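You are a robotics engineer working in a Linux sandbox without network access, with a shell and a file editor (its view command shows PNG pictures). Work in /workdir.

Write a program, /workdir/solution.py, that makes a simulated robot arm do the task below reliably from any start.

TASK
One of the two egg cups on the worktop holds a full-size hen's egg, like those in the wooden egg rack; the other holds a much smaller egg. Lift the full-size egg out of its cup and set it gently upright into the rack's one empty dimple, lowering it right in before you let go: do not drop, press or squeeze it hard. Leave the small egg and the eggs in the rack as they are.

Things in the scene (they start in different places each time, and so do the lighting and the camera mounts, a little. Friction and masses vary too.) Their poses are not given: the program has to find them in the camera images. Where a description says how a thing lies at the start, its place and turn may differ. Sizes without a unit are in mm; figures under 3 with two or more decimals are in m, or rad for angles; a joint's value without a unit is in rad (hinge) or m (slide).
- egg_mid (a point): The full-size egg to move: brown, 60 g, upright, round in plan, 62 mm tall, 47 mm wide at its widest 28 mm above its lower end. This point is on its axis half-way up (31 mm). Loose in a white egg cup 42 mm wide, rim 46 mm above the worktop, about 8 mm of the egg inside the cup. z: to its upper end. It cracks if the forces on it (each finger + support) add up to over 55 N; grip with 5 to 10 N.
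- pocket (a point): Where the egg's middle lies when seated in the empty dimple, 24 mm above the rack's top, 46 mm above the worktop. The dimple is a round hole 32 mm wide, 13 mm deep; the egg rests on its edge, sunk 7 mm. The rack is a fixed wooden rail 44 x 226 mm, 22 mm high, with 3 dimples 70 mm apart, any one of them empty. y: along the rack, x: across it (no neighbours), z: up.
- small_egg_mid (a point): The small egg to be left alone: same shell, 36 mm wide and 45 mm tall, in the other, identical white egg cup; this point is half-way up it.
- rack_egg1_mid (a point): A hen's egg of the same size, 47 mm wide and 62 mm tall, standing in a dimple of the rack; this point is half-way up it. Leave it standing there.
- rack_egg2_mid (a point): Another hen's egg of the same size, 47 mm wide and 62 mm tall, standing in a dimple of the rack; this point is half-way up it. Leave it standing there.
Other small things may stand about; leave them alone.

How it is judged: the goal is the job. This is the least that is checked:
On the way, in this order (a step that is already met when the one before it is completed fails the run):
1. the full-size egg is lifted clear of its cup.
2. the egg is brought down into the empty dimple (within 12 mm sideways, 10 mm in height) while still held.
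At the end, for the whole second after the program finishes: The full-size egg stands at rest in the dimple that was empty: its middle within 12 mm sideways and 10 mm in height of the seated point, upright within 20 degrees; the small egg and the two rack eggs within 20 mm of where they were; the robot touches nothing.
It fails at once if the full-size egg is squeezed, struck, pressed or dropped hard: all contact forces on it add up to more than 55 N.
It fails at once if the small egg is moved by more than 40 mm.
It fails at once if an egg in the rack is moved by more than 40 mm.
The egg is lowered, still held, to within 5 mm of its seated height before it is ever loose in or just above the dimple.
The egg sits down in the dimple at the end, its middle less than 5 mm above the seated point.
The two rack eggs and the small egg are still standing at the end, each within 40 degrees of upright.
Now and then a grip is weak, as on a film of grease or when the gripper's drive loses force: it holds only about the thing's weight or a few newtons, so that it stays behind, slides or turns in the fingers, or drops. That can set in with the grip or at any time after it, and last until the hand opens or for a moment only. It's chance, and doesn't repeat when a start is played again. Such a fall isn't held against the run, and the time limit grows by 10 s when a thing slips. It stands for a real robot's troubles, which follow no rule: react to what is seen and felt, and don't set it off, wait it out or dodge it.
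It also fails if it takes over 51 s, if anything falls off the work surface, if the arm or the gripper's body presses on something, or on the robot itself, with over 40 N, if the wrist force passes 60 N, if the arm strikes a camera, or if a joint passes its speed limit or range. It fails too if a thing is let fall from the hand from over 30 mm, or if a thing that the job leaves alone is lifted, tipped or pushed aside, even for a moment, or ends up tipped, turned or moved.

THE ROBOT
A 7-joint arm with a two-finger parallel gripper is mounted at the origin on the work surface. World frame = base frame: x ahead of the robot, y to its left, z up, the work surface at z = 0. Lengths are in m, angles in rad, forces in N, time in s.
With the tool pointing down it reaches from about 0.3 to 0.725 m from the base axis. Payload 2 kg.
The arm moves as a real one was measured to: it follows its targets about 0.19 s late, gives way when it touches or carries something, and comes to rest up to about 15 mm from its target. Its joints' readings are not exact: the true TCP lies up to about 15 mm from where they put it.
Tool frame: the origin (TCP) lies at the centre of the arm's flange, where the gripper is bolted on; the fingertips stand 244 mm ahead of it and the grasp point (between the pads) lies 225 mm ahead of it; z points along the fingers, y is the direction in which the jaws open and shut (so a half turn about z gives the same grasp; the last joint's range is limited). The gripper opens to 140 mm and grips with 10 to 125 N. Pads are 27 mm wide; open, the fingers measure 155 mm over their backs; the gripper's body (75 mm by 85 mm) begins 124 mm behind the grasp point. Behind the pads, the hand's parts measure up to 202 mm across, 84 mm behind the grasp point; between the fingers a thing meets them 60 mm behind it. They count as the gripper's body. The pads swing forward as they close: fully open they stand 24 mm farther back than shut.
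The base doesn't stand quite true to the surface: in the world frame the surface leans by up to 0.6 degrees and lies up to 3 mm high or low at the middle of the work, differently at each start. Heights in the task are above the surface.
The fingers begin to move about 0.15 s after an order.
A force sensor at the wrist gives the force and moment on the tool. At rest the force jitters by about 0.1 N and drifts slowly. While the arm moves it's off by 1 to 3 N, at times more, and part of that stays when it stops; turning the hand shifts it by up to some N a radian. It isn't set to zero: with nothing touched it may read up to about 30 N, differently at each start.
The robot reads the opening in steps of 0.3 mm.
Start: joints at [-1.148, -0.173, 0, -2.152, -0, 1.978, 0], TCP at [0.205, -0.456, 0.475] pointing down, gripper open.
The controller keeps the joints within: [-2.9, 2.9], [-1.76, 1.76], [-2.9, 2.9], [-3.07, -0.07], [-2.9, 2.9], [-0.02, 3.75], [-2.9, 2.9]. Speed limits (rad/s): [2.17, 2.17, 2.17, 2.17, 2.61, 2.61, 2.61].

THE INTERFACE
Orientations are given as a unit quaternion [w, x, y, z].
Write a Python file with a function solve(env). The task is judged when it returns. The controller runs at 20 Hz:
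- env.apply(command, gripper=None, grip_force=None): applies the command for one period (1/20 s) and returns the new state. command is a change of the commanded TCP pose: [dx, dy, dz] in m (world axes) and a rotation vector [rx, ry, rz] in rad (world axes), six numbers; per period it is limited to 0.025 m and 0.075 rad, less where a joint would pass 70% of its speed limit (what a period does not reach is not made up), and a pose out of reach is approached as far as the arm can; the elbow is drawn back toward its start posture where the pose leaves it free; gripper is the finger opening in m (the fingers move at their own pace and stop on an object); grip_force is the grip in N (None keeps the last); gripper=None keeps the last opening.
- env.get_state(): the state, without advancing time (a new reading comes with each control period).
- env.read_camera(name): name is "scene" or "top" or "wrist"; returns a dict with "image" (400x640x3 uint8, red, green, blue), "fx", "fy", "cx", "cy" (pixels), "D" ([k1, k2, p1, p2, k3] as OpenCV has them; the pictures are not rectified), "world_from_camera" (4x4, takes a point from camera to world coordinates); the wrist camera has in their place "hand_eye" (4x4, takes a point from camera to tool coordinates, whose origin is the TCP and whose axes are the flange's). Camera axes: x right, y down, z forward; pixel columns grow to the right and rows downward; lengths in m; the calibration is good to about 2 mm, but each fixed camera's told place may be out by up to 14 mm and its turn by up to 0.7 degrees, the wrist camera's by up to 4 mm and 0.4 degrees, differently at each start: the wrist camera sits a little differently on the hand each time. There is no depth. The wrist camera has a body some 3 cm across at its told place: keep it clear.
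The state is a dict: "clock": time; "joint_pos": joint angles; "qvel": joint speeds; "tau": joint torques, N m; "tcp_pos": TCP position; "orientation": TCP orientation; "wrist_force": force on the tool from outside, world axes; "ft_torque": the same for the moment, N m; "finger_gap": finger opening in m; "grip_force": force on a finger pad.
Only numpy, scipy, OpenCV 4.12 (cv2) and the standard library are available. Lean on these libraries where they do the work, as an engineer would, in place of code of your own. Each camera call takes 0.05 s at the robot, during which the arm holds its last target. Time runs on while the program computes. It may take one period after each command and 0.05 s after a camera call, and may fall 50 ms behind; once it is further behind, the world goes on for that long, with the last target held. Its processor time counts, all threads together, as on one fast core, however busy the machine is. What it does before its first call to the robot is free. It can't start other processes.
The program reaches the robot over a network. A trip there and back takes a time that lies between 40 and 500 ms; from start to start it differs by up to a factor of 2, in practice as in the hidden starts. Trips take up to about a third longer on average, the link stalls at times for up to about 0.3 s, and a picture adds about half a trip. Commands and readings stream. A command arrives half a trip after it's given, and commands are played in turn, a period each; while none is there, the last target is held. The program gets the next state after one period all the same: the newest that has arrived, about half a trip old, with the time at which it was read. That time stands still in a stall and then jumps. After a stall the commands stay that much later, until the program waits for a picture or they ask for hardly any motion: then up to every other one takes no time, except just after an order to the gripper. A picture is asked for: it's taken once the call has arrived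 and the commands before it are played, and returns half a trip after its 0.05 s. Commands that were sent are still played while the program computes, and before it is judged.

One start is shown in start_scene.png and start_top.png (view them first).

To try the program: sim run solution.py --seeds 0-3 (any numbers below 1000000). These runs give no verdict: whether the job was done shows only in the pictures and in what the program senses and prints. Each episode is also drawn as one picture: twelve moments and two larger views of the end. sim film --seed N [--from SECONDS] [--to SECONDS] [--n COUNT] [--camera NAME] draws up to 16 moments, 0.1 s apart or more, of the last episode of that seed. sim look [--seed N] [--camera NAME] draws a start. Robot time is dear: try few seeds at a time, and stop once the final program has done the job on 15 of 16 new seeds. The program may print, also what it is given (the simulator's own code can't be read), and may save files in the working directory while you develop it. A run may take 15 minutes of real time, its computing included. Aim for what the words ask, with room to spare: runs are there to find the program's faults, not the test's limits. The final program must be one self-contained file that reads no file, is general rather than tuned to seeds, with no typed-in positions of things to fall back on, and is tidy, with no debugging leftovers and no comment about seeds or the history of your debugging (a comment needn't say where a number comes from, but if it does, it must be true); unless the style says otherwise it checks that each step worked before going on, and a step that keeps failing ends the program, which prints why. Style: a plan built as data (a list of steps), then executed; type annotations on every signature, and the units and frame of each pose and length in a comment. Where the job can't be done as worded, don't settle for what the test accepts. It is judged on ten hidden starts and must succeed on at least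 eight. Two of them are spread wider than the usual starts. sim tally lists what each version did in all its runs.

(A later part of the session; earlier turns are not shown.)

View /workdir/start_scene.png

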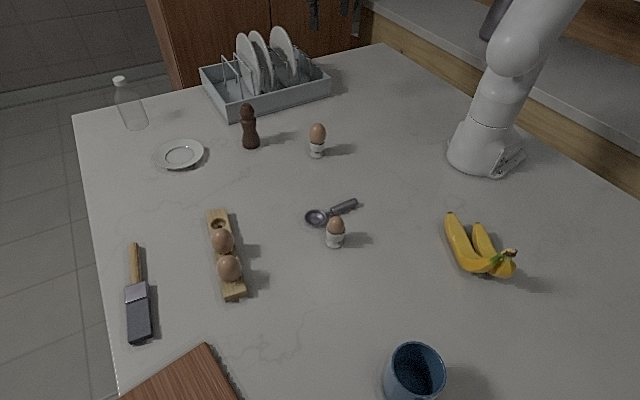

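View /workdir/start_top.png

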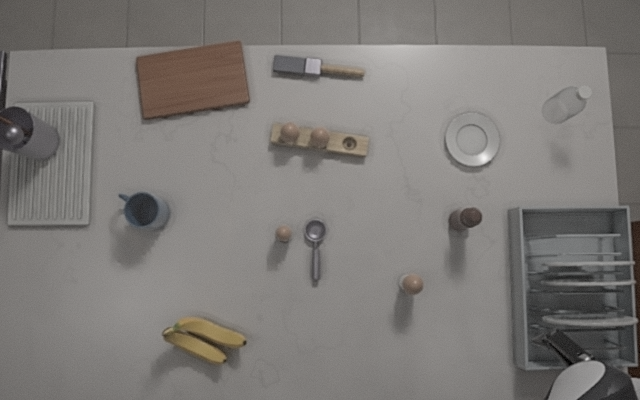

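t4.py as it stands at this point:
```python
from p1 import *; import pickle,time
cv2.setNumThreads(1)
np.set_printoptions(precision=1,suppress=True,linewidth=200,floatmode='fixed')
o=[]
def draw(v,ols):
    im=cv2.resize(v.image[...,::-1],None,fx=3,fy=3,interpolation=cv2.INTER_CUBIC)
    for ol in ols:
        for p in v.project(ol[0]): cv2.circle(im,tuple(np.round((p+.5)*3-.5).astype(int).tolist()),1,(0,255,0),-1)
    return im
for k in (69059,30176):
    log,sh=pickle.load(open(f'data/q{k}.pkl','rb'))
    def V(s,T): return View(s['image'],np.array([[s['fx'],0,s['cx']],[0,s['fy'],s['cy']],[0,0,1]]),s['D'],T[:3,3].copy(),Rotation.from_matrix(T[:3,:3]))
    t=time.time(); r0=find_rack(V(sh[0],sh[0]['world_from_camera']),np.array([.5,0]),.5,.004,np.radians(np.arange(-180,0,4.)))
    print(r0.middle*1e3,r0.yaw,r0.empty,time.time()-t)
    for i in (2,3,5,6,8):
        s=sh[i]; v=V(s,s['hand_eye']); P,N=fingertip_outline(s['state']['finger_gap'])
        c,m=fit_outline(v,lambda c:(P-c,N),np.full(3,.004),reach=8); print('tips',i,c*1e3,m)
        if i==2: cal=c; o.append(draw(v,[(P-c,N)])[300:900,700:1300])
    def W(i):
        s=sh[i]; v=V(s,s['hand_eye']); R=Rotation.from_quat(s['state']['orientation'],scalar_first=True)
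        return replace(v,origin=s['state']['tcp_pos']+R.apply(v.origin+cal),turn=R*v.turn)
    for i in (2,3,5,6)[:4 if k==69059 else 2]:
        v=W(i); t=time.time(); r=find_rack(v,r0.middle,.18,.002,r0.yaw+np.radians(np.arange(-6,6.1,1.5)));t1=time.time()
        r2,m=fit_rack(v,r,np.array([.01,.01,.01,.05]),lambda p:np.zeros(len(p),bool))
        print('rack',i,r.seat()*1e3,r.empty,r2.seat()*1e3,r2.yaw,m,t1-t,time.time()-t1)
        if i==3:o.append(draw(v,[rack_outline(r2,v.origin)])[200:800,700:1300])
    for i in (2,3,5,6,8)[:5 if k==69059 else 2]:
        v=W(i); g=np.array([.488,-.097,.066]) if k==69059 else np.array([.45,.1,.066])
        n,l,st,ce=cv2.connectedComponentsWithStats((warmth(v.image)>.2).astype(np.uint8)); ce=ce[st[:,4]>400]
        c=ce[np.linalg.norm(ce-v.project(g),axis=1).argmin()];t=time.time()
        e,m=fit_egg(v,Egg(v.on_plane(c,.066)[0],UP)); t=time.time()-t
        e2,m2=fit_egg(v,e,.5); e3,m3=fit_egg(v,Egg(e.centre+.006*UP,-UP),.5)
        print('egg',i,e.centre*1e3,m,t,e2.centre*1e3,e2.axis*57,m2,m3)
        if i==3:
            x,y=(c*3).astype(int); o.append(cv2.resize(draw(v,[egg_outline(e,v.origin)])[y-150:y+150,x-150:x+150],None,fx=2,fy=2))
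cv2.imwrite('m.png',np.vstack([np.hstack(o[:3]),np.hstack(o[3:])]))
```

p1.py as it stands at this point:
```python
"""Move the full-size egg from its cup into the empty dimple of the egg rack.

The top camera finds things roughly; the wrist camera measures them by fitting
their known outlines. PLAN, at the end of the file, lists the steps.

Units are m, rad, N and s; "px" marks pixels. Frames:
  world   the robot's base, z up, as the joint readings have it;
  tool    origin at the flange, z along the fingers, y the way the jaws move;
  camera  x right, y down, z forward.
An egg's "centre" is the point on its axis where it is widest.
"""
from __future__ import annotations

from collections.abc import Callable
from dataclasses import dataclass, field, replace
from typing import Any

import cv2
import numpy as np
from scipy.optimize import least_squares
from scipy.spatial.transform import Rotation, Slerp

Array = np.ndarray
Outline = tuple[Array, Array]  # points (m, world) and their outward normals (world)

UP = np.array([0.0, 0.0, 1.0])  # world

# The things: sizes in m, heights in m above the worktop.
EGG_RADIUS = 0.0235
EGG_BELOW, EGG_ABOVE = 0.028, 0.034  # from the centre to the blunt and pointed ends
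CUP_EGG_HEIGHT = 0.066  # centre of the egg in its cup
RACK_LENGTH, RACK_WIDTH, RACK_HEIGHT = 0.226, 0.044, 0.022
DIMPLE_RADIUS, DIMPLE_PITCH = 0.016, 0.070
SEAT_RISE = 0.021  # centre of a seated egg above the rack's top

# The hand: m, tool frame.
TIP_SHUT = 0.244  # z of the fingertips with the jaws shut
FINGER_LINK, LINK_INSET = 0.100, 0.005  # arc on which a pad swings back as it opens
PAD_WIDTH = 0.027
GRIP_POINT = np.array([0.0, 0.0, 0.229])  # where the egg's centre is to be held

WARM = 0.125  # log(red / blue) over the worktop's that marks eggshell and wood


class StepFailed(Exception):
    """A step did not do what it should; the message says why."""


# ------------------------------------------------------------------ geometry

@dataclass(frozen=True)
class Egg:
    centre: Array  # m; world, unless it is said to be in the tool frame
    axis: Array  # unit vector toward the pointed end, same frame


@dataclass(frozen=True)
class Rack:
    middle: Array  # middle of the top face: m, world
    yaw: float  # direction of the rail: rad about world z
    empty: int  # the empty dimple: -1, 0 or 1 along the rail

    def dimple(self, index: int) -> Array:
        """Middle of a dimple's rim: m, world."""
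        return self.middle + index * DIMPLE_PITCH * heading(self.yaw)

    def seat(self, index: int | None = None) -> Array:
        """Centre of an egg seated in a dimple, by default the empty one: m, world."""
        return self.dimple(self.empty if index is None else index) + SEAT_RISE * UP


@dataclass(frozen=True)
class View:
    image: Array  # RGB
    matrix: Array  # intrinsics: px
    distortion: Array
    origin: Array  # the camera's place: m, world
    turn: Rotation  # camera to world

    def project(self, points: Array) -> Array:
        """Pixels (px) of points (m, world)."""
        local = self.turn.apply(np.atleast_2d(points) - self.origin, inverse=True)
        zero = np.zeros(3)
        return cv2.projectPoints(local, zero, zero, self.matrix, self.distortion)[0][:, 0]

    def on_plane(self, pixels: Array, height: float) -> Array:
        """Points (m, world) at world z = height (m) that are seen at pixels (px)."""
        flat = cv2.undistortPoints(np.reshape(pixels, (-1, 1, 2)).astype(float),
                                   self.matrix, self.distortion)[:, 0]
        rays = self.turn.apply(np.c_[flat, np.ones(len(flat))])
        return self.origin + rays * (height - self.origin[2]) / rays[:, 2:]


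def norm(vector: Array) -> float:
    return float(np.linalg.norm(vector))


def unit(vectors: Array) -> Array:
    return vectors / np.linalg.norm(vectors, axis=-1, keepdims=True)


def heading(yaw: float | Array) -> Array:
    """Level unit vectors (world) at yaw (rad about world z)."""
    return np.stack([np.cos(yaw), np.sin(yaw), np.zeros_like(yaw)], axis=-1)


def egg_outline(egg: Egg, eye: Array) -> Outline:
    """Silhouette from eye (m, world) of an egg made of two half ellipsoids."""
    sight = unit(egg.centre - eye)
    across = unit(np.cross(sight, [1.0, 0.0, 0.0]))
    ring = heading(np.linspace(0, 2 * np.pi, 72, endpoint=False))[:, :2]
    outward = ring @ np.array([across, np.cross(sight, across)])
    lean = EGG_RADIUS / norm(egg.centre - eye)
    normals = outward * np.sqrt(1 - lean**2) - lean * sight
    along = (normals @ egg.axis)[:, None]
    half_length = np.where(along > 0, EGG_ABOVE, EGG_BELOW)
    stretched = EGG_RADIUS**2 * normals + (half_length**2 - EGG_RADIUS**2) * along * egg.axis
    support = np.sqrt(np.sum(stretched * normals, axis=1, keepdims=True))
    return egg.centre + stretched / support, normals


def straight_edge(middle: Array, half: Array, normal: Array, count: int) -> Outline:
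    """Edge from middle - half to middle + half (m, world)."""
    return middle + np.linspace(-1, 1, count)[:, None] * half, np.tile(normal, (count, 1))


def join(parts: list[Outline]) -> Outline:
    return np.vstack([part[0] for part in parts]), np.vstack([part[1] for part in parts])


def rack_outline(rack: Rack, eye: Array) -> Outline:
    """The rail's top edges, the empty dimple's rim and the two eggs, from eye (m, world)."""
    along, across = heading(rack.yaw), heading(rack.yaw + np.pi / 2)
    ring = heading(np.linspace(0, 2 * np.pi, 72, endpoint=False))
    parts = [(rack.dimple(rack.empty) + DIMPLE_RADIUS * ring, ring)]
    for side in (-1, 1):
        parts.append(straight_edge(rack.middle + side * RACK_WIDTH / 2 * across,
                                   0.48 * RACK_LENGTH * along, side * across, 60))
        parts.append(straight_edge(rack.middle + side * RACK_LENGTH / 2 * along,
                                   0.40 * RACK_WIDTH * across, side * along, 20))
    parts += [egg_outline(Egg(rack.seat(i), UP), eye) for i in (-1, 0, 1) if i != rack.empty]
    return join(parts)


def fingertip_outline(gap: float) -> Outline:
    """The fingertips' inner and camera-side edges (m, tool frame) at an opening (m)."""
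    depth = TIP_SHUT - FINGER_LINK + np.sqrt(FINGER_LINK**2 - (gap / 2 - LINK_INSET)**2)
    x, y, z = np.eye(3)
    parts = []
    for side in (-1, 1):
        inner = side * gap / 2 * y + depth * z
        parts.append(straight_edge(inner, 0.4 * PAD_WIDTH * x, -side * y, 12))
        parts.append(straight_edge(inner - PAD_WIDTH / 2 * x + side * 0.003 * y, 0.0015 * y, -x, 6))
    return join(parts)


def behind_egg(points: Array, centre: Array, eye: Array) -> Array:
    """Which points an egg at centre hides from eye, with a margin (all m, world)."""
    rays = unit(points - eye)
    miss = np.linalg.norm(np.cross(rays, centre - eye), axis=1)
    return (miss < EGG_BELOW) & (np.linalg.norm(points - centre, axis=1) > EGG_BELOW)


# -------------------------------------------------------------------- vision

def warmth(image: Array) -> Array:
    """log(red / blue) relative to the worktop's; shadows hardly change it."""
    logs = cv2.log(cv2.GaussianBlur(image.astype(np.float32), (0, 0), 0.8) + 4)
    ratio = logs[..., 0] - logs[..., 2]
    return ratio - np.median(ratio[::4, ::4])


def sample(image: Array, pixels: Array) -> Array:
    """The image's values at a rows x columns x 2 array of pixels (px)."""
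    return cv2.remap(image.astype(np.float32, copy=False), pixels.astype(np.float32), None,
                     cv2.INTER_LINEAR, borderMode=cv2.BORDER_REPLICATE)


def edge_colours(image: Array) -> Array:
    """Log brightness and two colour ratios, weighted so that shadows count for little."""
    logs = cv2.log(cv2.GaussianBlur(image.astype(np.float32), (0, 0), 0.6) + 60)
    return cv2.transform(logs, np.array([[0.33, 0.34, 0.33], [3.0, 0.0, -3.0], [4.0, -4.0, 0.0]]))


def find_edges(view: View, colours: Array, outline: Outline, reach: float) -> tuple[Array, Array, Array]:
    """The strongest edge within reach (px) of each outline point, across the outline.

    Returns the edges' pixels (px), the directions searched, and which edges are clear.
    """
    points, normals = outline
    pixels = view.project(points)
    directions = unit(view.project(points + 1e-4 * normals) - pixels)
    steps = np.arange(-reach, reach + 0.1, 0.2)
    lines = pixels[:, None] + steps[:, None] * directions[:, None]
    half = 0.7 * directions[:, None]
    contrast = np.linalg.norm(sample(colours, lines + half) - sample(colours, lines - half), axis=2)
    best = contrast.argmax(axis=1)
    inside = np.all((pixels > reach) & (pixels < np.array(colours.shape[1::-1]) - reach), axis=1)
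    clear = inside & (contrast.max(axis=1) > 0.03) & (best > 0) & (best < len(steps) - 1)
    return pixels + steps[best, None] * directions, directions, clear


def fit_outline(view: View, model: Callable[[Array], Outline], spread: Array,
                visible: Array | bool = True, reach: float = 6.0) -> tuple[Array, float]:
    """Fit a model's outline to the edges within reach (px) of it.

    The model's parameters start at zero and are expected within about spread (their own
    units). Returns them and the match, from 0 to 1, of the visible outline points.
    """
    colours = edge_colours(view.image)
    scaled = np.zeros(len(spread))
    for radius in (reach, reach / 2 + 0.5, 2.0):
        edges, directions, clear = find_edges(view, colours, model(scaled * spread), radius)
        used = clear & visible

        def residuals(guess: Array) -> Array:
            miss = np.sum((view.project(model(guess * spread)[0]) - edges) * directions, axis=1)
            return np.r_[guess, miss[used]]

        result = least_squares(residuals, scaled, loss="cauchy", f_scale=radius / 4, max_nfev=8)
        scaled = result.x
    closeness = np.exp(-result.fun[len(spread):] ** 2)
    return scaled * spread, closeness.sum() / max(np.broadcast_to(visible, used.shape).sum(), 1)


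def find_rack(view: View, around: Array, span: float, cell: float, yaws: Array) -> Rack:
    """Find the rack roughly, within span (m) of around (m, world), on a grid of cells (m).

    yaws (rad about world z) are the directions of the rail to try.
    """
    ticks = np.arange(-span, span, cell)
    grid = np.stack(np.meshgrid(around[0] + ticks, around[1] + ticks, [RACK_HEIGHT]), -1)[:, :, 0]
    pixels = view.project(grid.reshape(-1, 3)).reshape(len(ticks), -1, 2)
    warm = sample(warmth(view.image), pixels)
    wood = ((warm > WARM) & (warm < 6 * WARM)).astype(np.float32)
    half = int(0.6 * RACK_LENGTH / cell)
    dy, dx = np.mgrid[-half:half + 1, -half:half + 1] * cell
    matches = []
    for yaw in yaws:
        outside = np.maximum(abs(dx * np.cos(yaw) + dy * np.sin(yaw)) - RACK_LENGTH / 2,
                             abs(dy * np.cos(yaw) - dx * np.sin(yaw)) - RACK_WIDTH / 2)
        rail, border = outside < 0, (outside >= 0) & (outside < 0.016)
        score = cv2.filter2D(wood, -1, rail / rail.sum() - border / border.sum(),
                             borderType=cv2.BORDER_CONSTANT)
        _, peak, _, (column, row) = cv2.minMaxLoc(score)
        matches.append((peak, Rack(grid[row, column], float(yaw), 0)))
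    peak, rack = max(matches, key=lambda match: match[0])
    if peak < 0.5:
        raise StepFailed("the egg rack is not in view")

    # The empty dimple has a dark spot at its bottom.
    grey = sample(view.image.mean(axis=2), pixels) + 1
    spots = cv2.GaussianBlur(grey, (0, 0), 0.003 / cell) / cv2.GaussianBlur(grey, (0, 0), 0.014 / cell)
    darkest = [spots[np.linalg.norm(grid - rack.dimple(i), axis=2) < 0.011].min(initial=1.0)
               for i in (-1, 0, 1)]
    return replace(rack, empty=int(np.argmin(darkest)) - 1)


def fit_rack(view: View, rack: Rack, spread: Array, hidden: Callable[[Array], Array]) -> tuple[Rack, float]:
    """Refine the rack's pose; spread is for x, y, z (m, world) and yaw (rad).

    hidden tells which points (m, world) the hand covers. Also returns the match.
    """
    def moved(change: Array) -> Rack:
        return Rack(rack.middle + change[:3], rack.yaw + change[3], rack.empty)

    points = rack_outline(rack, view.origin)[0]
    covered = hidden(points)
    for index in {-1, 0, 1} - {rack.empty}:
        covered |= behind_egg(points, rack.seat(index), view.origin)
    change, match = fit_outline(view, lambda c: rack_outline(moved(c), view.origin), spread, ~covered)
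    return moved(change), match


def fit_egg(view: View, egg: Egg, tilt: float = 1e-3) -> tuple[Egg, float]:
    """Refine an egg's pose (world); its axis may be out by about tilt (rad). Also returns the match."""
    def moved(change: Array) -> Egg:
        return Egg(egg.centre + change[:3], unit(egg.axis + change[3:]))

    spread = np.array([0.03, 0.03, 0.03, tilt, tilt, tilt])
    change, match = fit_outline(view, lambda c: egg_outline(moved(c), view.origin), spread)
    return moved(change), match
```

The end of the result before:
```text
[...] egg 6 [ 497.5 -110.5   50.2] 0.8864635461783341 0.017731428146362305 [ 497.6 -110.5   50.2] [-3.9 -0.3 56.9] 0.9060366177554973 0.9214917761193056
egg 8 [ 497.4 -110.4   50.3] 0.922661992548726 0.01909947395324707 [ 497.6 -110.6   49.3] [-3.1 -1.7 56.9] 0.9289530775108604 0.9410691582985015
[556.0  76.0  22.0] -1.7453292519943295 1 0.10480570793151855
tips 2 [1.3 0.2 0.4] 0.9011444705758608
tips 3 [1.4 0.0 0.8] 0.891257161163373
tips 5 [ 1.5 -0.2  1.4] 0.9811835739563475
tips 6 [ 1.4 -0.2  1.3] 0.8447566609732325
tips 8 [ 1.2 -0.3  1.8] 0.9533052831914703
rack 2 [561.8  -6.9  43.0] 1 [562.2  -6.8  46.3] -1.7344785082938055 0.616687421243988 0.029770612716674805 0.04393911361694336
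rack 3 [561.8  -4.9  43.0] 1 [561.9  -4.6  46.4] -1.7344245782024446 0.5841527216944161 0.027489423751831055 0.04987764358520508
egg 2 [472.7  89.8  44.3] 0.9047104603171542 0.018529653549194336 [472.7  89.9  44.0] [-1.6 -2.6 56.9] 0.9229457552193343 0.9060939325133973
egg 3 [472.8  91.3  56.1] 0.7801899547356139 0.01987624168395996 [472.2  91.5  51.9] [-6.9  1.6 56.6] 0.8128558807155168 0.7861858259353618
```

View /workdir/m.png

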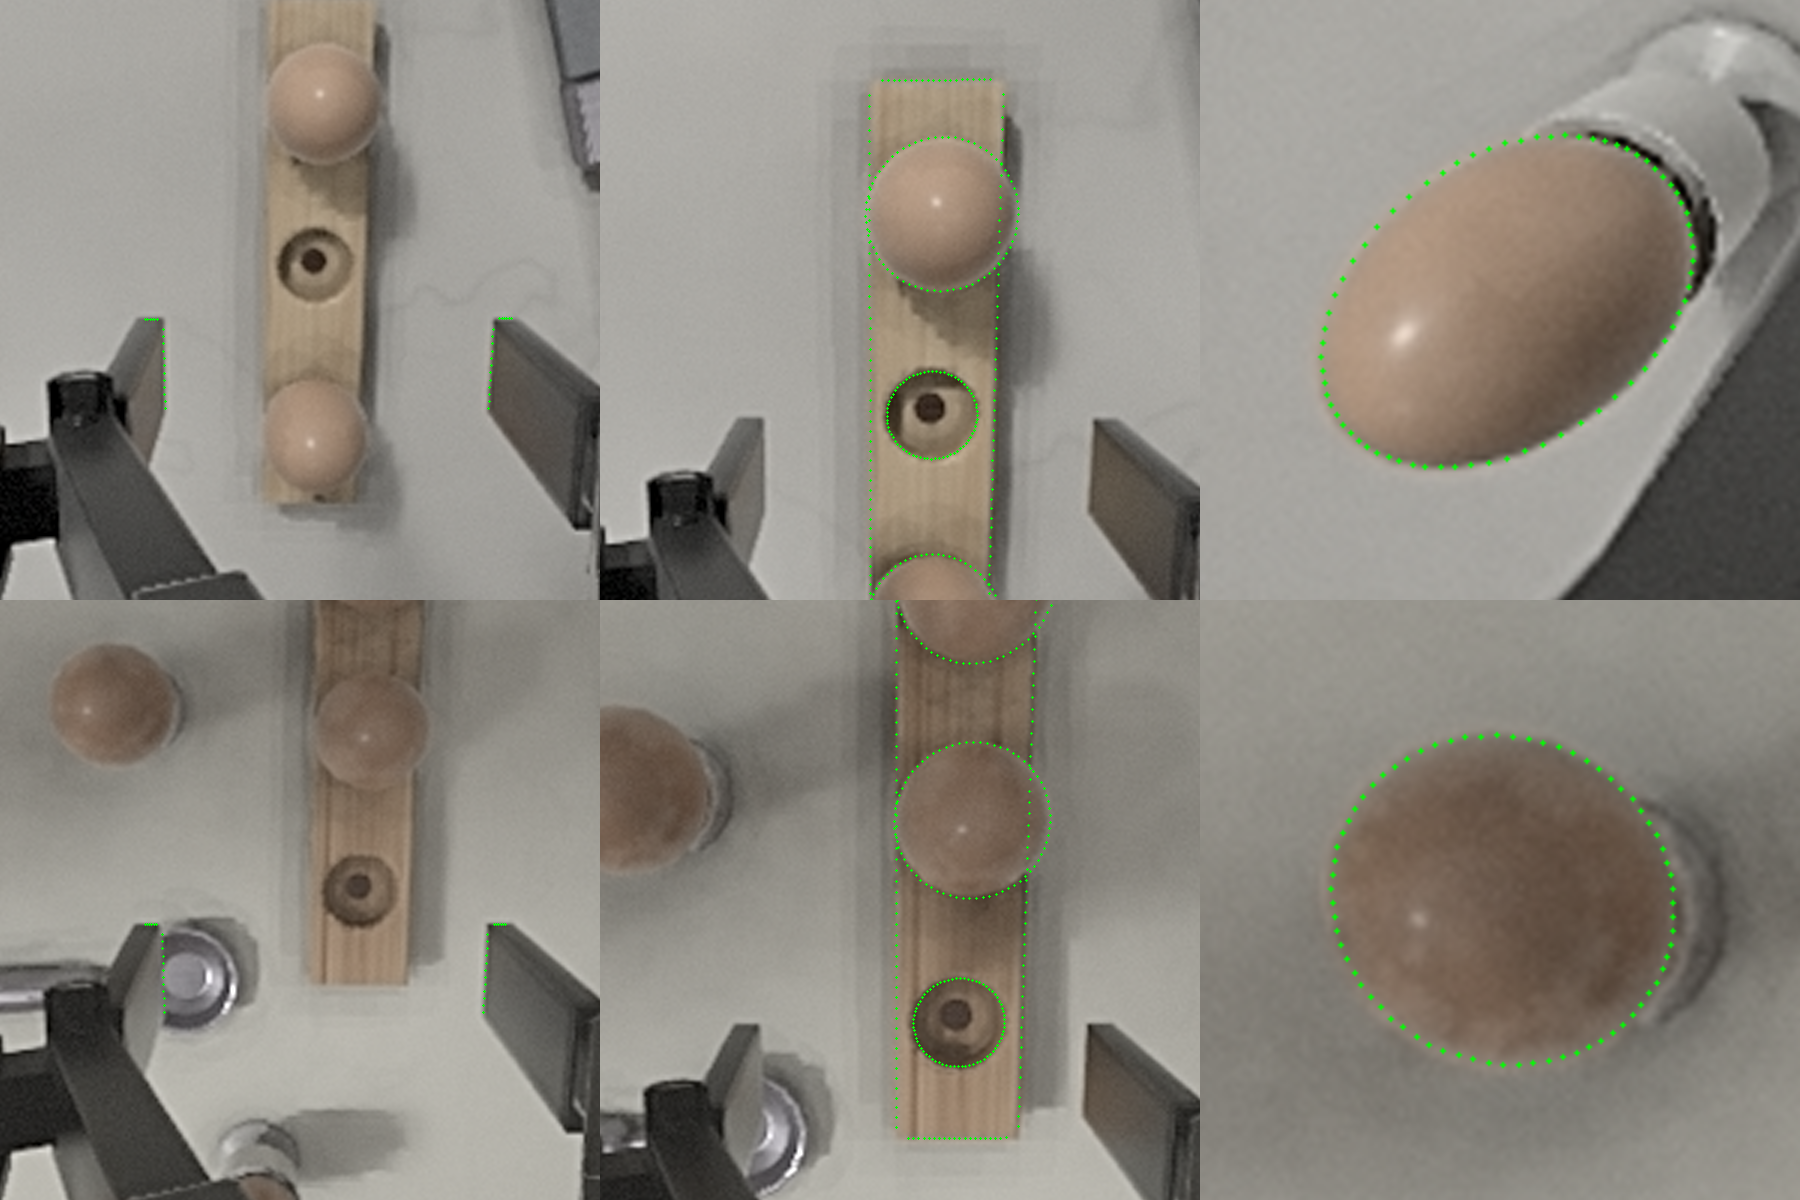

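```bash
cd /workdir; ls; cat > t5.py <<'E'
exec(open('t4.py').read().split('for k in')[0])
import p1
def V(s,T): return View(s['image'],np.array([[s['fx'],0,s['cx']],[0,s['fy'],s['cy']],[0,0,1]]),s['D'],T[:3,3].copy(),Rotation.from_matrix(T[:3,:3]))
for k,i,cal,g in ((69059,6,[3.5,.8,3.2],[.497,-.11,.066]),(30176,3,[1.3,.1,1],[.47,.09,.066])):
    log,sh=pickle.load(open(f'data/q{k}.pkl','rb'))
    s=sh[i]; v=V(s,s['hand_eye']); R=Rotation.from_quat(s['state']['orientation'],scalar_first=True)
    v=replace(v,origin=s['state']['tcp_pos']+R.apply(v.origin+np.array(cal)/1e3),turn=R*v.turn)
    e,m=fit_egg(v,Egg(np.array(g),UP));e,m=fit_egg(v,e)
    e=Egg(v.on_plane(v.project(e.centre),.066)[0],UP)
    P,N=egg_outline(e,v.origin); px=v.project(P); d=unit(v.project(P+1e-4*N)-px); st=np.arange(-6,5.1,1)
    pr=sample(v.image,px[:,None]+st[:,None]*d[:,None])
    print(st)
    for j in range(0,72,9):
        a=pr[j:j+4].mean(0); print(j,'L',a.mean(1).round().astype(int),'C',(a[:,0]-a[:,2]).round().astype(int))
E
python3 t5.py
```

```text
coarse.py
data
m.png
p1.py
pics
probe.py
probe2.py
start_scene.png
start_top.png
t.py
t2.py
t3.py
t4.py
z.png
[-6.0 -5.0 -4.0 -3.0 -2.0 -1.0  0.0  1.0  2.0  3.0  4.0  5.0]
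0 L [107 103  97  95  99 112 123 123 121 120 120 121] C [36 34 31 27 22 17 12  9  7  6  6  6]
9 L [124 121 118 116 115 134 160 165 163 162 162 162] C [39 37 34 30 24 19 14 10  8  7  6  6]
18 L [138 137 138 138 140 150 158 161 160 159 160 159] C [41 39 36 32 27 21 15 11  8  7  6  6]
27 L [145 144 143 143 145 160 172 168 165 159 150 145] C [43 41 38 34 29 22 15 10  7  6  5  5]
36 L [148 148 147 148 150 143 156 170 170 167 163 156] C [44 43 40 36 31 24 17 11  8  6  5  5]
45 L [135 133 132 133 136 144 152 155 154 153 154 155] C [40 38 35 32 26 20 15 10  8  7  6  6]
54 L [110 107 105 101 101 129 157 162 160 159 159 159] C [36 34 31 27 21 16 12  9  7  6  6  6]
63 L [ 98  92  89  89  95 109 116 113 112 114 114 114] C [33 30 27 23 19 14 10  8  6  6  5  5]
[-6.0 -5.0 -4.0 -3.0 -2.0 -1.0  0.0  1.0  2.0  3.0  4.0  5.0]
0 L [100 101 105 111 118 125 127 124 123 123 121 121] C [32 31 29 27 24 20 16 12 10  9  9  9]
9 L [113 115 116 118 122 127 125 118 117 118 119 119] C [34 34 32 30 28 24 20 16 13 11 11 11]
18 L [108 110 111 112 112 119 127 122 123 123 124 125] C [35 35 33 31 28 23 19 15 12 11 10 10]
27 L [104 107 110 115 121 131 139 139 137 137 137 138] C [32 31 29 26 23 19 16 13 11 11 10 10]
36 L [ 96  99 103 108 114 125 138 140 139 138 138 140] C [27 26 24 22 19 17 14 12 11 10 10 10]
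45 L [ 90  94  97  98  99 110 121 125 126 125 125 126] C [30 28 26 24 21 17 14 11  9  9  9  8]
54 L [ 80  80  84  87  91  89  94 106 105  95  88  82] C [32 31 29 27 24 20 16 13 11  9  9  9]
63 L [ 79  87  92  97 100 105 113 114 107 100 103 111] C [28 26 25 23 20 18 14 11 10  9  8  8]
```

```bash
cd /workdir; python3 - <<'E'
s=open('p1.py').read()
a=s.index('def edge_colours'); b=s.index('def find_edges')
s=s[:a]+'''def edge_layers(image: Array) -> tuple[Array, Array]:
    """Two images to seek edges in: colour, which ignores shadows, and brightness, which is sharp."""
    smooth = cv2.GaussianBlur(image.astype(np.float32), (0, 0), 0.6)
    colour = cv2.transform(smooth, np.array([[0.3, 0.59, 0.11], [3.0, 0.0, -3.0], [4.0, -4.0, 0.0]]))
    return colour, np.ascontiguousarray(colour[..., 0])


'''+s[b:]
s=s.replace("def find_edges(view: View, colours: Array","def find_edges(view: View, layer: Array")
s=s.replace("contrast = np.linalg.norm(sample(colours, lines + half) - sample(colours, lines - half), axis=2)","contrast = np.linalg.norm(np.atleast_3d(sample(layer, lines + half) - sample(layer, lines - half)), axis=2)")
s=s.replace("colours.shape","layer.shape").replace("> 0.03)","> 3.0)")
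s=s.replace("colours = edge_colours(view.image)","colour, brightness = edge_layers(view.image)")
s=s.replace("for radius in (reach, reach / 2 + 0.5, 2.0):","for layer, radius in ((colour, reach), (colour, 4.0), (brightness, 2.6), (brightness, 1.6)):").replace("find_edges(view, colours,","find_edges(view, layer,")
open('p1.py','w').write(s)
E
OMP_NUM_THREADS=1 python3 t4.py
```

```text
[688.0 -40.0  22.0] -1.6755160819145565 0 0.1591475009918213
tips 2 [3.2 0.8 2.8] 0.8984647591831855
tips 3 [3.5 0.8 2.8] 0.9573368421157057
tips 5 [3.6 0.8 2.8] 0.8953452970641186
tips 6 [3.6 0.8 2.7] 0.9132851617484685
tips 8 [3.8 0.6 3.9] 0.8937664646338003
rack 2 [704.0 -50.0  43.0] 0 [702.5 -49.3  42.8] -1.671248231632818 0.6706593890330346 0.04772806167602539 0.06460142135620117
rack 3 [702.0 -48.0  43.0] 0 [701.0 -47.7  42.7] -1.6633187612596587 0.6569257505967274 0.03592658042907715 0.0670778751373291
rack 5 [692.0 -50.0  43.0] 0 [690.1 -49.8  44.5] -1.6581026319868848 0.4505574109546254 0.040846824645996094 0.0596466064453125
rack 6 [690.0 -48.0  43.0] 0 [687.9 -47.6  43.9] -1.65853058803638 0.4575388287439953 0.03137373924255371 0.05720043182373047
egg 2 [ 492.3 -109.5   53.2] 0.778340710134417 0.0466156005859375 [ 493.3 -109.5   50.1] [-15.0  -7.8  54.4] 0.8213058930110319 0.8567832237027081
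egg 3 [ 492.6 -107.7   57.7] 0.6653785508452542 0.039083242416381836 [ 491.6 -108.8   54.1] [-11.3  -5.6  55.6] 0.7854662562519334 0.7842252126772439
egg 5 [ 497.6 -111.3   50.0] 0.8530394665382313 0.027783632278442383 [ 497.9 -111.3   49.7] [-8.3 -0.7 56.4] 0.887625499977802 0.896196180736983
egg 6 [ 497.2 -109.3   53.9] 0.8560994115936589 0.028195619583129883 [ 497.4 -109.3   54.7] [-5.6  2.7 56.7] 0.8762791896685465 0.882643426733625
egg 8 [ 497.2 -109.2   54.1] 0.8629482051432503 0.030826330184936523 [ 497.3 -109.1   55.4] [-3.9  3.3 56.8] 0.8720526590311626 0.8875444181549303
[556.0  76.0  22.0] -1.7453292519943295 1 0.1471414566040039
tips 2 [1.4 0.1 0.1] 0.895011049537637
tips 3 [ 1.4 -0.1  0.7] 0.9254624754475906
tips 5 [ 1.4 -0.2  1.1] 0.9708004366981307
tips 6 [ 1.4 -0.2  0.8] 0.8450496639864412
tips 8 [ 1.0 -0.2  0.8] 0.9348125416480111
rack 2 [561.8  -6.9  43.0] 1 [562.0  -6.8  46.8] -1.7416625692905519 0.603279072138146 0.03925967216491699 0.07290363311767578
rack 3 [561.8  -4.9  43.0] 1 [561.2  -4.5  46.1] -1.7418099682372972 0.5612526062267195 0.03515625 0.07198357582092285
egg 2 [473.7  89.6  48.1] 0.814715787363516 0.033434152603149414 [473.6  89.8  45.7] [-5.3 -2.5 56.7] 0.7991989219579092 0.7919328365317866
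egg 3 [472.8  91.5  55.8] 0.6400836183945299 0.03630971908569336 [472.4  91.6  51.2] [-8.8  2.8 56.2] 0.7535132135615288 0.7256490593204233
```

```bash
cd /workdir; cat > p2.py <<'E'


def egg_blobs(view: View, height: float) -> list[tuple[Array, float]]:
    """Egg-like patches, taken to be at world z = height (m): middle (m, world) and width (m)."""
    warm = warmth(view.image)
    grey = cv2.cvtColor(view.image, cv2.COLOR_RGB2GRAY)
    mask = cv2.morphologyEx((warm > WARM).astype(np.uint8), cv2.MORPH_OPEN, np.ones((3, 3), np.uint8))
    blobs = []
    for contour in cv2.findContours(mask, cv2.RETR_EXTERNAL, cv2.CHAIN_APPROX_NONE)[0]:
        if len(contour) < 20:
            continue
        rim = view.on_plane(contour, height)[:, :2].astype(np.float32)
        middle, sides, _ = cv2.fitEllipse(rim)
        x, y, w, h = cv2.boundingRect(contour)
        core = np.s_[y + h // 4:y + h - h // 4, x + w // 4:x + w - w // 4]
        surroundings = np.s_[max(y - h, 0):y + 2 * h, max(x - w, 0):x + 2 * w]
        pale = grey[core].mean() > 0.62 * np.median(grey[surroundings]) and warm[core].mean() < 4.5 * WARM
        if pale and 0.022 < min(sides) < 0.058 and max(sides) < 1.7 * min(sides):
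            blobs.append((np.array([*middle, height]), min(sides)))
    return blobs


def crossing(eyes: list[Array], targets: list[Array]) -> Array:
    """The point nearest to the lines from each eye through its target (all m, world)."""
    rays = unit(np.array(targets) - eyes)
    across = np.eye(3) - rays[:, :, None] * rays[:, None, :]
    return np.linalg.solve(across.sum(axis=0), np.einsum("nij,nj->i", across, eyes))


# --------------------------------------------------------------------- robot

PERIOD = 0.05  # s
GRIP_FORCE = 10.0  # N
OPEN_GAP = 0.076  # m


def tool_turn(yaw: float, pitch: float = 0.0) -> Rotation:
    """Tool to world: pointing down with tool x at yaw (rad), then pitched (rad) about tool y."""
    return Rotation.from_euler("ZXY", [yaw, np.pi, pitch])


class Robot:
    """Moves the grip point, making up for the arm's friction from its readings."""

    def __init__(self, env: Any) -> None:
        self.env = env
        self.state = env.get_state()
        self.goal = self.position  # where the grip point should be: m, world
        self.goal_turn = self.turn  # tool to world
        self.trim = np.zeros(3)  # added to the goal to get there in fact: m, world
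        self.sent = np.array(self.state["tcp_pos"])  # commanded TCP: m, world
        self.mount_error = np.zeros(3)  # of the wrist camera's told place: m, tool

    @property
    def turn(self) -> Rotation:
        """Tool to world, as read."""
        return Rotation.from_quat(np.roll(self.state["orientation"], -1))

    @property
    def position(self) -> Array:
        """The grip point, as read: m, world."""
        return self.to_world(GRIP_POINT)

    @property
    def gap(self) -> float:
        """The jaws' opening: m."""
        return self.state["finger_gap"]

    def to_world(self, points: Array) -> Array:
        """Points (m) from the tool frame into the world frame."""
        return self.state["tcp_pos"] + self.turn.apply(points)

    def to_tool(self, points: Array) -> Array:
        """Points (m) from the world frame into the tool frame."""
        return self.turn.apply(points - self.state["tcp_pos"], inverse=True)

    def tick(self, turn: Rotation | None = None, gap: float | None = None) -> None:
        """Command the goal for one period, with a new turn (tool to world) or opening (m)."""
        turn = self.goal_turn if turn is None else turn
        tcp = self.goal + self.trim - turn.apply(GRIP_POINT)
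        command = np.r_[tcp - self.sent, (turn * self.goal_turn.inv()).as_rotvec()]
        self.state = self.env.apply(command, gripper=gap, grip_force=None if gap is None else GRIP_FORCE)
        self.sent, self.goal_turn = tcp, turn

    def wait(self, seconds: float) -> None:
        for _ in range(round(seconds / PERIOD)):
            self.tick()

    def move(self, goal: Array, turn: Rotation | None = None, pace: float = 1.0) -> None:
        """Go smoothly and straight to goal (m, world) and turn (tool to world); pace scales the speed."""
        turn = self.goal_turn if turn is None else turn
        start, way = self.goal, norm(goal - self.goal)
        swing = (turn * self.goal_turn.inv()).magnitude()
        flange_way = way + norm(turn.apply(GRIP_POINT) - self.goal_turn.apply(GRIP_POINT))
        seconds = max(flange_way / 0.22, swing / 0.65, 3 * np.sqrt(way), 0.2) / pace
        turns = Slerp([0, 1], Rotation.concatenate([self.goal_turn, turn]))
        for t in np.linspace(0, 1, round(seconds / PERIOD) + 1)[1:]:
            share = min(t**3 * (10 - 15 * t + 6 * t**2), 1.0)
            self.goal = start + share * (goal - start)
            self.tick(turns(share))

    def rest(self) -> None:
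        """Wait until the arm has caught up and stands still."""
        self.wait(0.3)
        for _ in range(10):
            position, clock = self.position, self.state["clock"]
            self.wait(0.1)
            if norm(self.position - position) < 0.004 * (self.state["clock"] - clock):
                return

    def correct(self, error: Array) -> None:
        """Work a period's share of a position error (m, world) into the trim."""
        rate = 1.1 * error + 0.002 * np.sign(error) * (abs(error) > 0.0005)  # m/s
        self.trim = np.clip(self.trim + rate * PERIOD, -0.02, 0.02)

    def settle(self, tolerance: float) -> None:
        """Bring the grip point to rest within tolerance (m) of its goal."""
        self.rest()
        for _ in range(40):
            if np.abs(self.goal - self.position).max() < tolerance:
                break
            self.correct(self.goal - self.position)
            self.tick()
        self.wait(0.15)
        if norm(self.goal - self.position) > tolerance + 0.004:
            raise StepFailed("the arm does not reach its goal")

    def slide_jaws(self, gap: float, speed: float) -> None:
        """Move the jaws to an opening (m) at speed (m/s)."""
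        for opening in np.linspace(self.gap, gap, int(abs(gap - self.gap) / speed / PERIOD) + 2)[1:]:
            self.tick(gap=float(opening))
        self.wait(0.35)

    def photograph(self, name: str) -> View:
        """A camera's view, placed as told: the wrist camera's is in the tool frame."""
        shot = self.env.read_camera(name)
        self.state = self.env.get_state()
        pose = np.array(shot["hand_eye" if name == "wrist" else "world_from_camera"])
        matrix = np.array([[shot["fx"], 0, shot["cx"]], [0, shot["fy"], shot["cy"]], [0, 0, 1]])
        return View(shot["image"], matrix, np.array(shot["D"]), pose[:3, 3], Rotation.from_matrix(pose[:3, :3]))

    def look(self) -> View:
        """The wrist camera's view in the world frame; the arm should be at rest."""
        view = self.photograph("wrist")
        return replace(view, origin=self.to_world(view.origin + self.mount_error), turn=self.turn * view.turn)

    def hides(self, points: Array, eye: Array) -> Array:
        """Which points the hand may hide from the wrist camera at eye (all m, world)."""
        local, camera = self.to_tool(points), self.to_tool(eye)
        hidden = np.zeros(len(points), bool)
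        for x in np.linspace(-0.6, 0.6, 5) * PAD_WIDTH:
            share = (x - camera[0]) / np.maximum(local[:, 0] - camera[0], 1e-6)
            _, y, z = (camera + share[:, None] * (local - camera)).T
            hidden |= (share < 1) & (z < TIP_SHUT) & ((abs(y) > self.gap / 2 - 0.002) | (z < 0.17))
        return hidden
E
cat > p3.py <<'E'

def solve(env):
    cv2.setNumThreads(1)
    np.set_printoptions(precision=1,suppress=True,linewidth=200,floatmode='fixed')
    r=Robot(env); P=lambda *a: print(f"{r.state['clock']:.1f}",*a)
    r.tick(gap=OPEN_GAP)
    top=r.photograph('top')
    rack=find_rack(top,np.array([.5,0]),.5,.005,np.radians(np.arange(-180,0,5.)))
    blobs=sorted([b for b in egg_blobs(top,.066) if .25<norm(b[0][:2])<.8],key=lambda b:abs(b[1]-.042)); P([(b[0]*1e3,b[1]) for b in blobs])
    r.move(rack.middle+.06*heading(rack.yaw)+.19*UP,tool_turn(rack.yaw)); r.rest()
    v=r.photograph('wrist'); p,n=fingertip_outline(r.gap)
    r.mount_error,m=fit_outline(v,lambda c:(p-c,n),np.full(3,.004),reach=9); P('mount',r.mount_error*1e3,m)
    v=r.look(); rack=find_rack(v,rack.middle,.18,.002,rack.yaw+np.radians(np.arange(-6,6.1,1.5)))
    rack,m=fit_rack(v,rack,np.array([.01,.01,.01,.05]),lambda p:r.hides(p,v.origin)); P('rack',rack.seat()*1e3,m)
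    r.move(rack.seat()+.075*UP,tool_turn(rack.yaw)); r.rest(); v=r.look()
    rack,m=fit_rack(v,rack,np.array([.01,.01,.01,.05]),lambda p:r.hides(p,v.origin)); P('rack',rack.seat()*1e3,m)
    g=blobs[0][0]; eyes=[];cs=[]
    r.move(r.goal+.07*UP)
    for off in (.14*heading(rack.yaw)+.12*UP,.075*UP):
        r.move(g+off); r.rest(); v=r.look()
        b=min(egg_blobs(v,.066),key=lambda b:norm(b[0]-g)); g=b[0]
        e,m=fit_egg(v,Egg(g,UP)); P('egg',g*1e3,b[1],e.centre*1e3,m); eyes.append(v.origin); cs.append(e.centre)
    g=crossing(eyes,cs); P('cross',g*1e3)
    r.move(g,pace=.7); r.settle(.0015); v=r.look()
    e,m=fit_egg(v,Egg(g,UP)); g=v.on_plane(v.project(e.centre),g[2])[0]; P('close',e.centre*1e3,g*1e3,m,r.position*1e3)
    r.move(g); r.settle(.0008); r.look(); r.photograph('scene'); P('at',r.position*1e3)
    r.slide_jaws(.036,.035); P('gap',r.gap,r.state['grip_force']); r.look()
    r.move(g+.016*UP,pace=.6); r.rest(); r.look()
    r.move(g+.07*UP,pace=.8); 
    s=rack.seat(); r.move(np.r_[s[:2],r.goal[2]],pace=.7); r.settle(.003); r.look(); r.photograph('scene')
    r.move(s+.016*UP,pace=.7); r.settle(.001); v=r.look()
    rack,m=fit_rack(v,rack,np.array([.003,.003,.0003,.002]),lambda p:r.hides(p,v.origin)|behind_egg(p,r.position,v.origin)); P('rack',rack.seat()*1e3,m)
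    s=rack.seat(); r.move(s+.010*UP); r.settle(.001)
    f0=r.state['wrist_force'].copy()
    while r.position[2]>s[2]-.008 and r.goal[2]>s[2]-.018:
        r.goal=r.goal-.0004*UP; r.correct((r.goal-r.position)*[1,1,0]); r.tick()
        if (r.state['wrist_force']-f0)[2]>2.5: break
    P('touch',(r.position-s)*1e3)
    r.goal=r.goal+.001*UP; r.wait(.5); r.look()
    r.slide_jaws(OPEN_GAP,.04); r.look(); r.move(r.goal+.08*UP); r.rest(); r.look()
    r.move(r.goal+.03*UP-.15*unit(r.goal*[1,1,0])); r.rest(); r.look(); r.photograph('scene')
E
cat > rec.py <<'E'


import pickle as _pk
class _Rec:
    def __init__(s,env): s.env=env; s.log=[]; s.shots=[]
    def get_state(s): return s.env.get_state()
    def apply(s,c,gripper=None,grip_force=None):
        st=s.env.apply(c,gripper=gripper,grip_force=grip_force); s.log.append((np.array(c),gripper,st)); return st
    def read_camera(s,n):
        d=s.env.read_camera(n); s.shots.append(dict(d,name=n,state=s.env.get_state())); return d
_solve=solve
def solve(env):
    e=_Rec(env)
    try: _solve(e)
    finally:
        key=int(abs([s for s in e.shots if s['name']=='top'][0]['world_from_camera'][0,3])*1e7)%100000
        print('key',key); _pk.dump((e.log,e.shots),open(f'data/r{key}.pkl','wb'))
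E
cat p1.py p2.py p3.py rec.py > dev.py; sim run dev.py --seeds 4-6
```

```text
seed 4: ran (40.07 s, 0.37 s of it while the program computed)
  peaks (forces smoothed over 0.04 s; joint_speed as a share of its limit): {'wrist_N': 2.16, 'joint_speed': 0.47}
  printed:
    0.2 [(array([460.8, 100.6,  66.0]), 0.039222024381160736), (array([ 475.6, -120.6,   66.0]), 0.029632503166794777)]
    3.7 mount [ 1.4 -0.0  0.5] 0.8981626162861107
    3.9 rack [562.2  -7.2  46.5] 0.5969939179666203
    5.9 rack [561.7  -5.3  43.1] 0.577263428739909
    8.7 egg [477.4  89.6  66.0] 0.0435418076813221 [478.2  91.1  54.7] 0.8058223647461741
    10.5 egg [477.9  89.7  66.0] 0.04419449344277382 [478.0  88.9  58.6] 0.7752567646243113
    10.5 cross [477.6  89.8  62.0]
    13.4 close [476.4  92.0  64.4] [476.4  91.2  62.0] 0.7865217184081071 [476.3  89.5  61.2]
    16.0 at [476.9  91.2  61.7]
    17.5 gap 0.046135999999999996 9.906969219446182
    27.5 rack [561.0  -2.8  41.0] 0.41022263991549945
    32.9 touch [-1.2 -0.0  0.4]
    key 30176
seed 5: ran (40.97 s, 0.33 s of it while the program computed)
  peaks (forces smoothed over 0.04 s; joint_speed as a share of its limit): {'wrist_N': 3.1, 'joint_speed': 0.44}
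  printed:
    0.4 [(array([488.6, -97.3,  66.0]), 0.041438594460487366), (array([471.0, 144.2,  66.0]), 0.03095834329724312)]
    4.3 mount [3.5 0.9 2.3] 0.9535934010170712
    4.5 rack [702.3 -50.9  42.4] 0.6525969050219467
    6.4 rack [701.2 -48.0  42.3] 0.6419757660542871
    9.4 egg [ 495.3 -108.9   66.0] 0.042387109249830246 [ 496.6 -106.8   47.6] 0.7699862222128766
    11.2 egg [ 496.4 -107.7   66.0] 0.04331803694367409 [ 496.6 -109.8   52.9] 0.8697027017260016
    11.2 cross [ 496.1 -108.7   57.6]
    14.1 close [ 495.7 -105.9   59.9] [ 495.9 -106.6   57.6] 0.84190543772679 [ 494.8 -108.0   56.9]
    16.2 at [ 496.7 -106.8   57.8]
    17.7 gap 0.046135999999999996 9.880938827991486
    28.9 rack [700.3 -46.6  41.4] 0.6518986791036894
    33.7 touch [-0.4 -1.5 -6.0]
    key 69059
seed 6: ran (41.86 s, 0.34 s of it while the program computed)
  peaks (forces smoothed over 0.04 s; joint_speed as a share of its limit): {'wrist_N': 3.43, 'joint_speed': 0.44}
  printed:
    0.2 [(array([446.9, -88.6,  66.0]), 0.039924971759319305), (array([415.7, 177.7,  66.0]), 0.031052924692630768)]
    4.4 mount [0.3 1.0 7.0] 0.97983783270468
    4.5 rack [695.9  51.9  43.4] 0.6300836870376892
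    6.6 rack [695.4  55.8  44.9] 0.7122973562362811
    10.0 egg [451.8 -94.4  66.0] 0.0434117317199707 [452.9 -91.5  49.6] 0.8619608765898981
    11.8 egg [454.1 -94.0  66.0] 0.04369405284523964 [454.5 -95.9  54.9] 0.90829855972628
    11.8 cross [453.2 -94.0  62.4]
    14.9 close [453.8 -91.1  64.1] [453.9 -91.7  62.4] 0.745076488174796 [452.1 -92.9  61.4]
    16.6 at [454.7 -92.1  63.0]
    18.1 gap 0.046135999999999996 9.894347190856934
    30.0 rack [694.5  57.3  44.9] 0.7685017782268515
    34.9 touch [-0.0 -1.7 -6.5]
    key 36276
seed 4 drawn, picture: /workdir/pics/film_7_4.png
seed 5 drawn, picture: /workdir/pics/film_7_5.png
seed 6 drawn, picture: /workdir/pics/film_7_6.png
3 run
```

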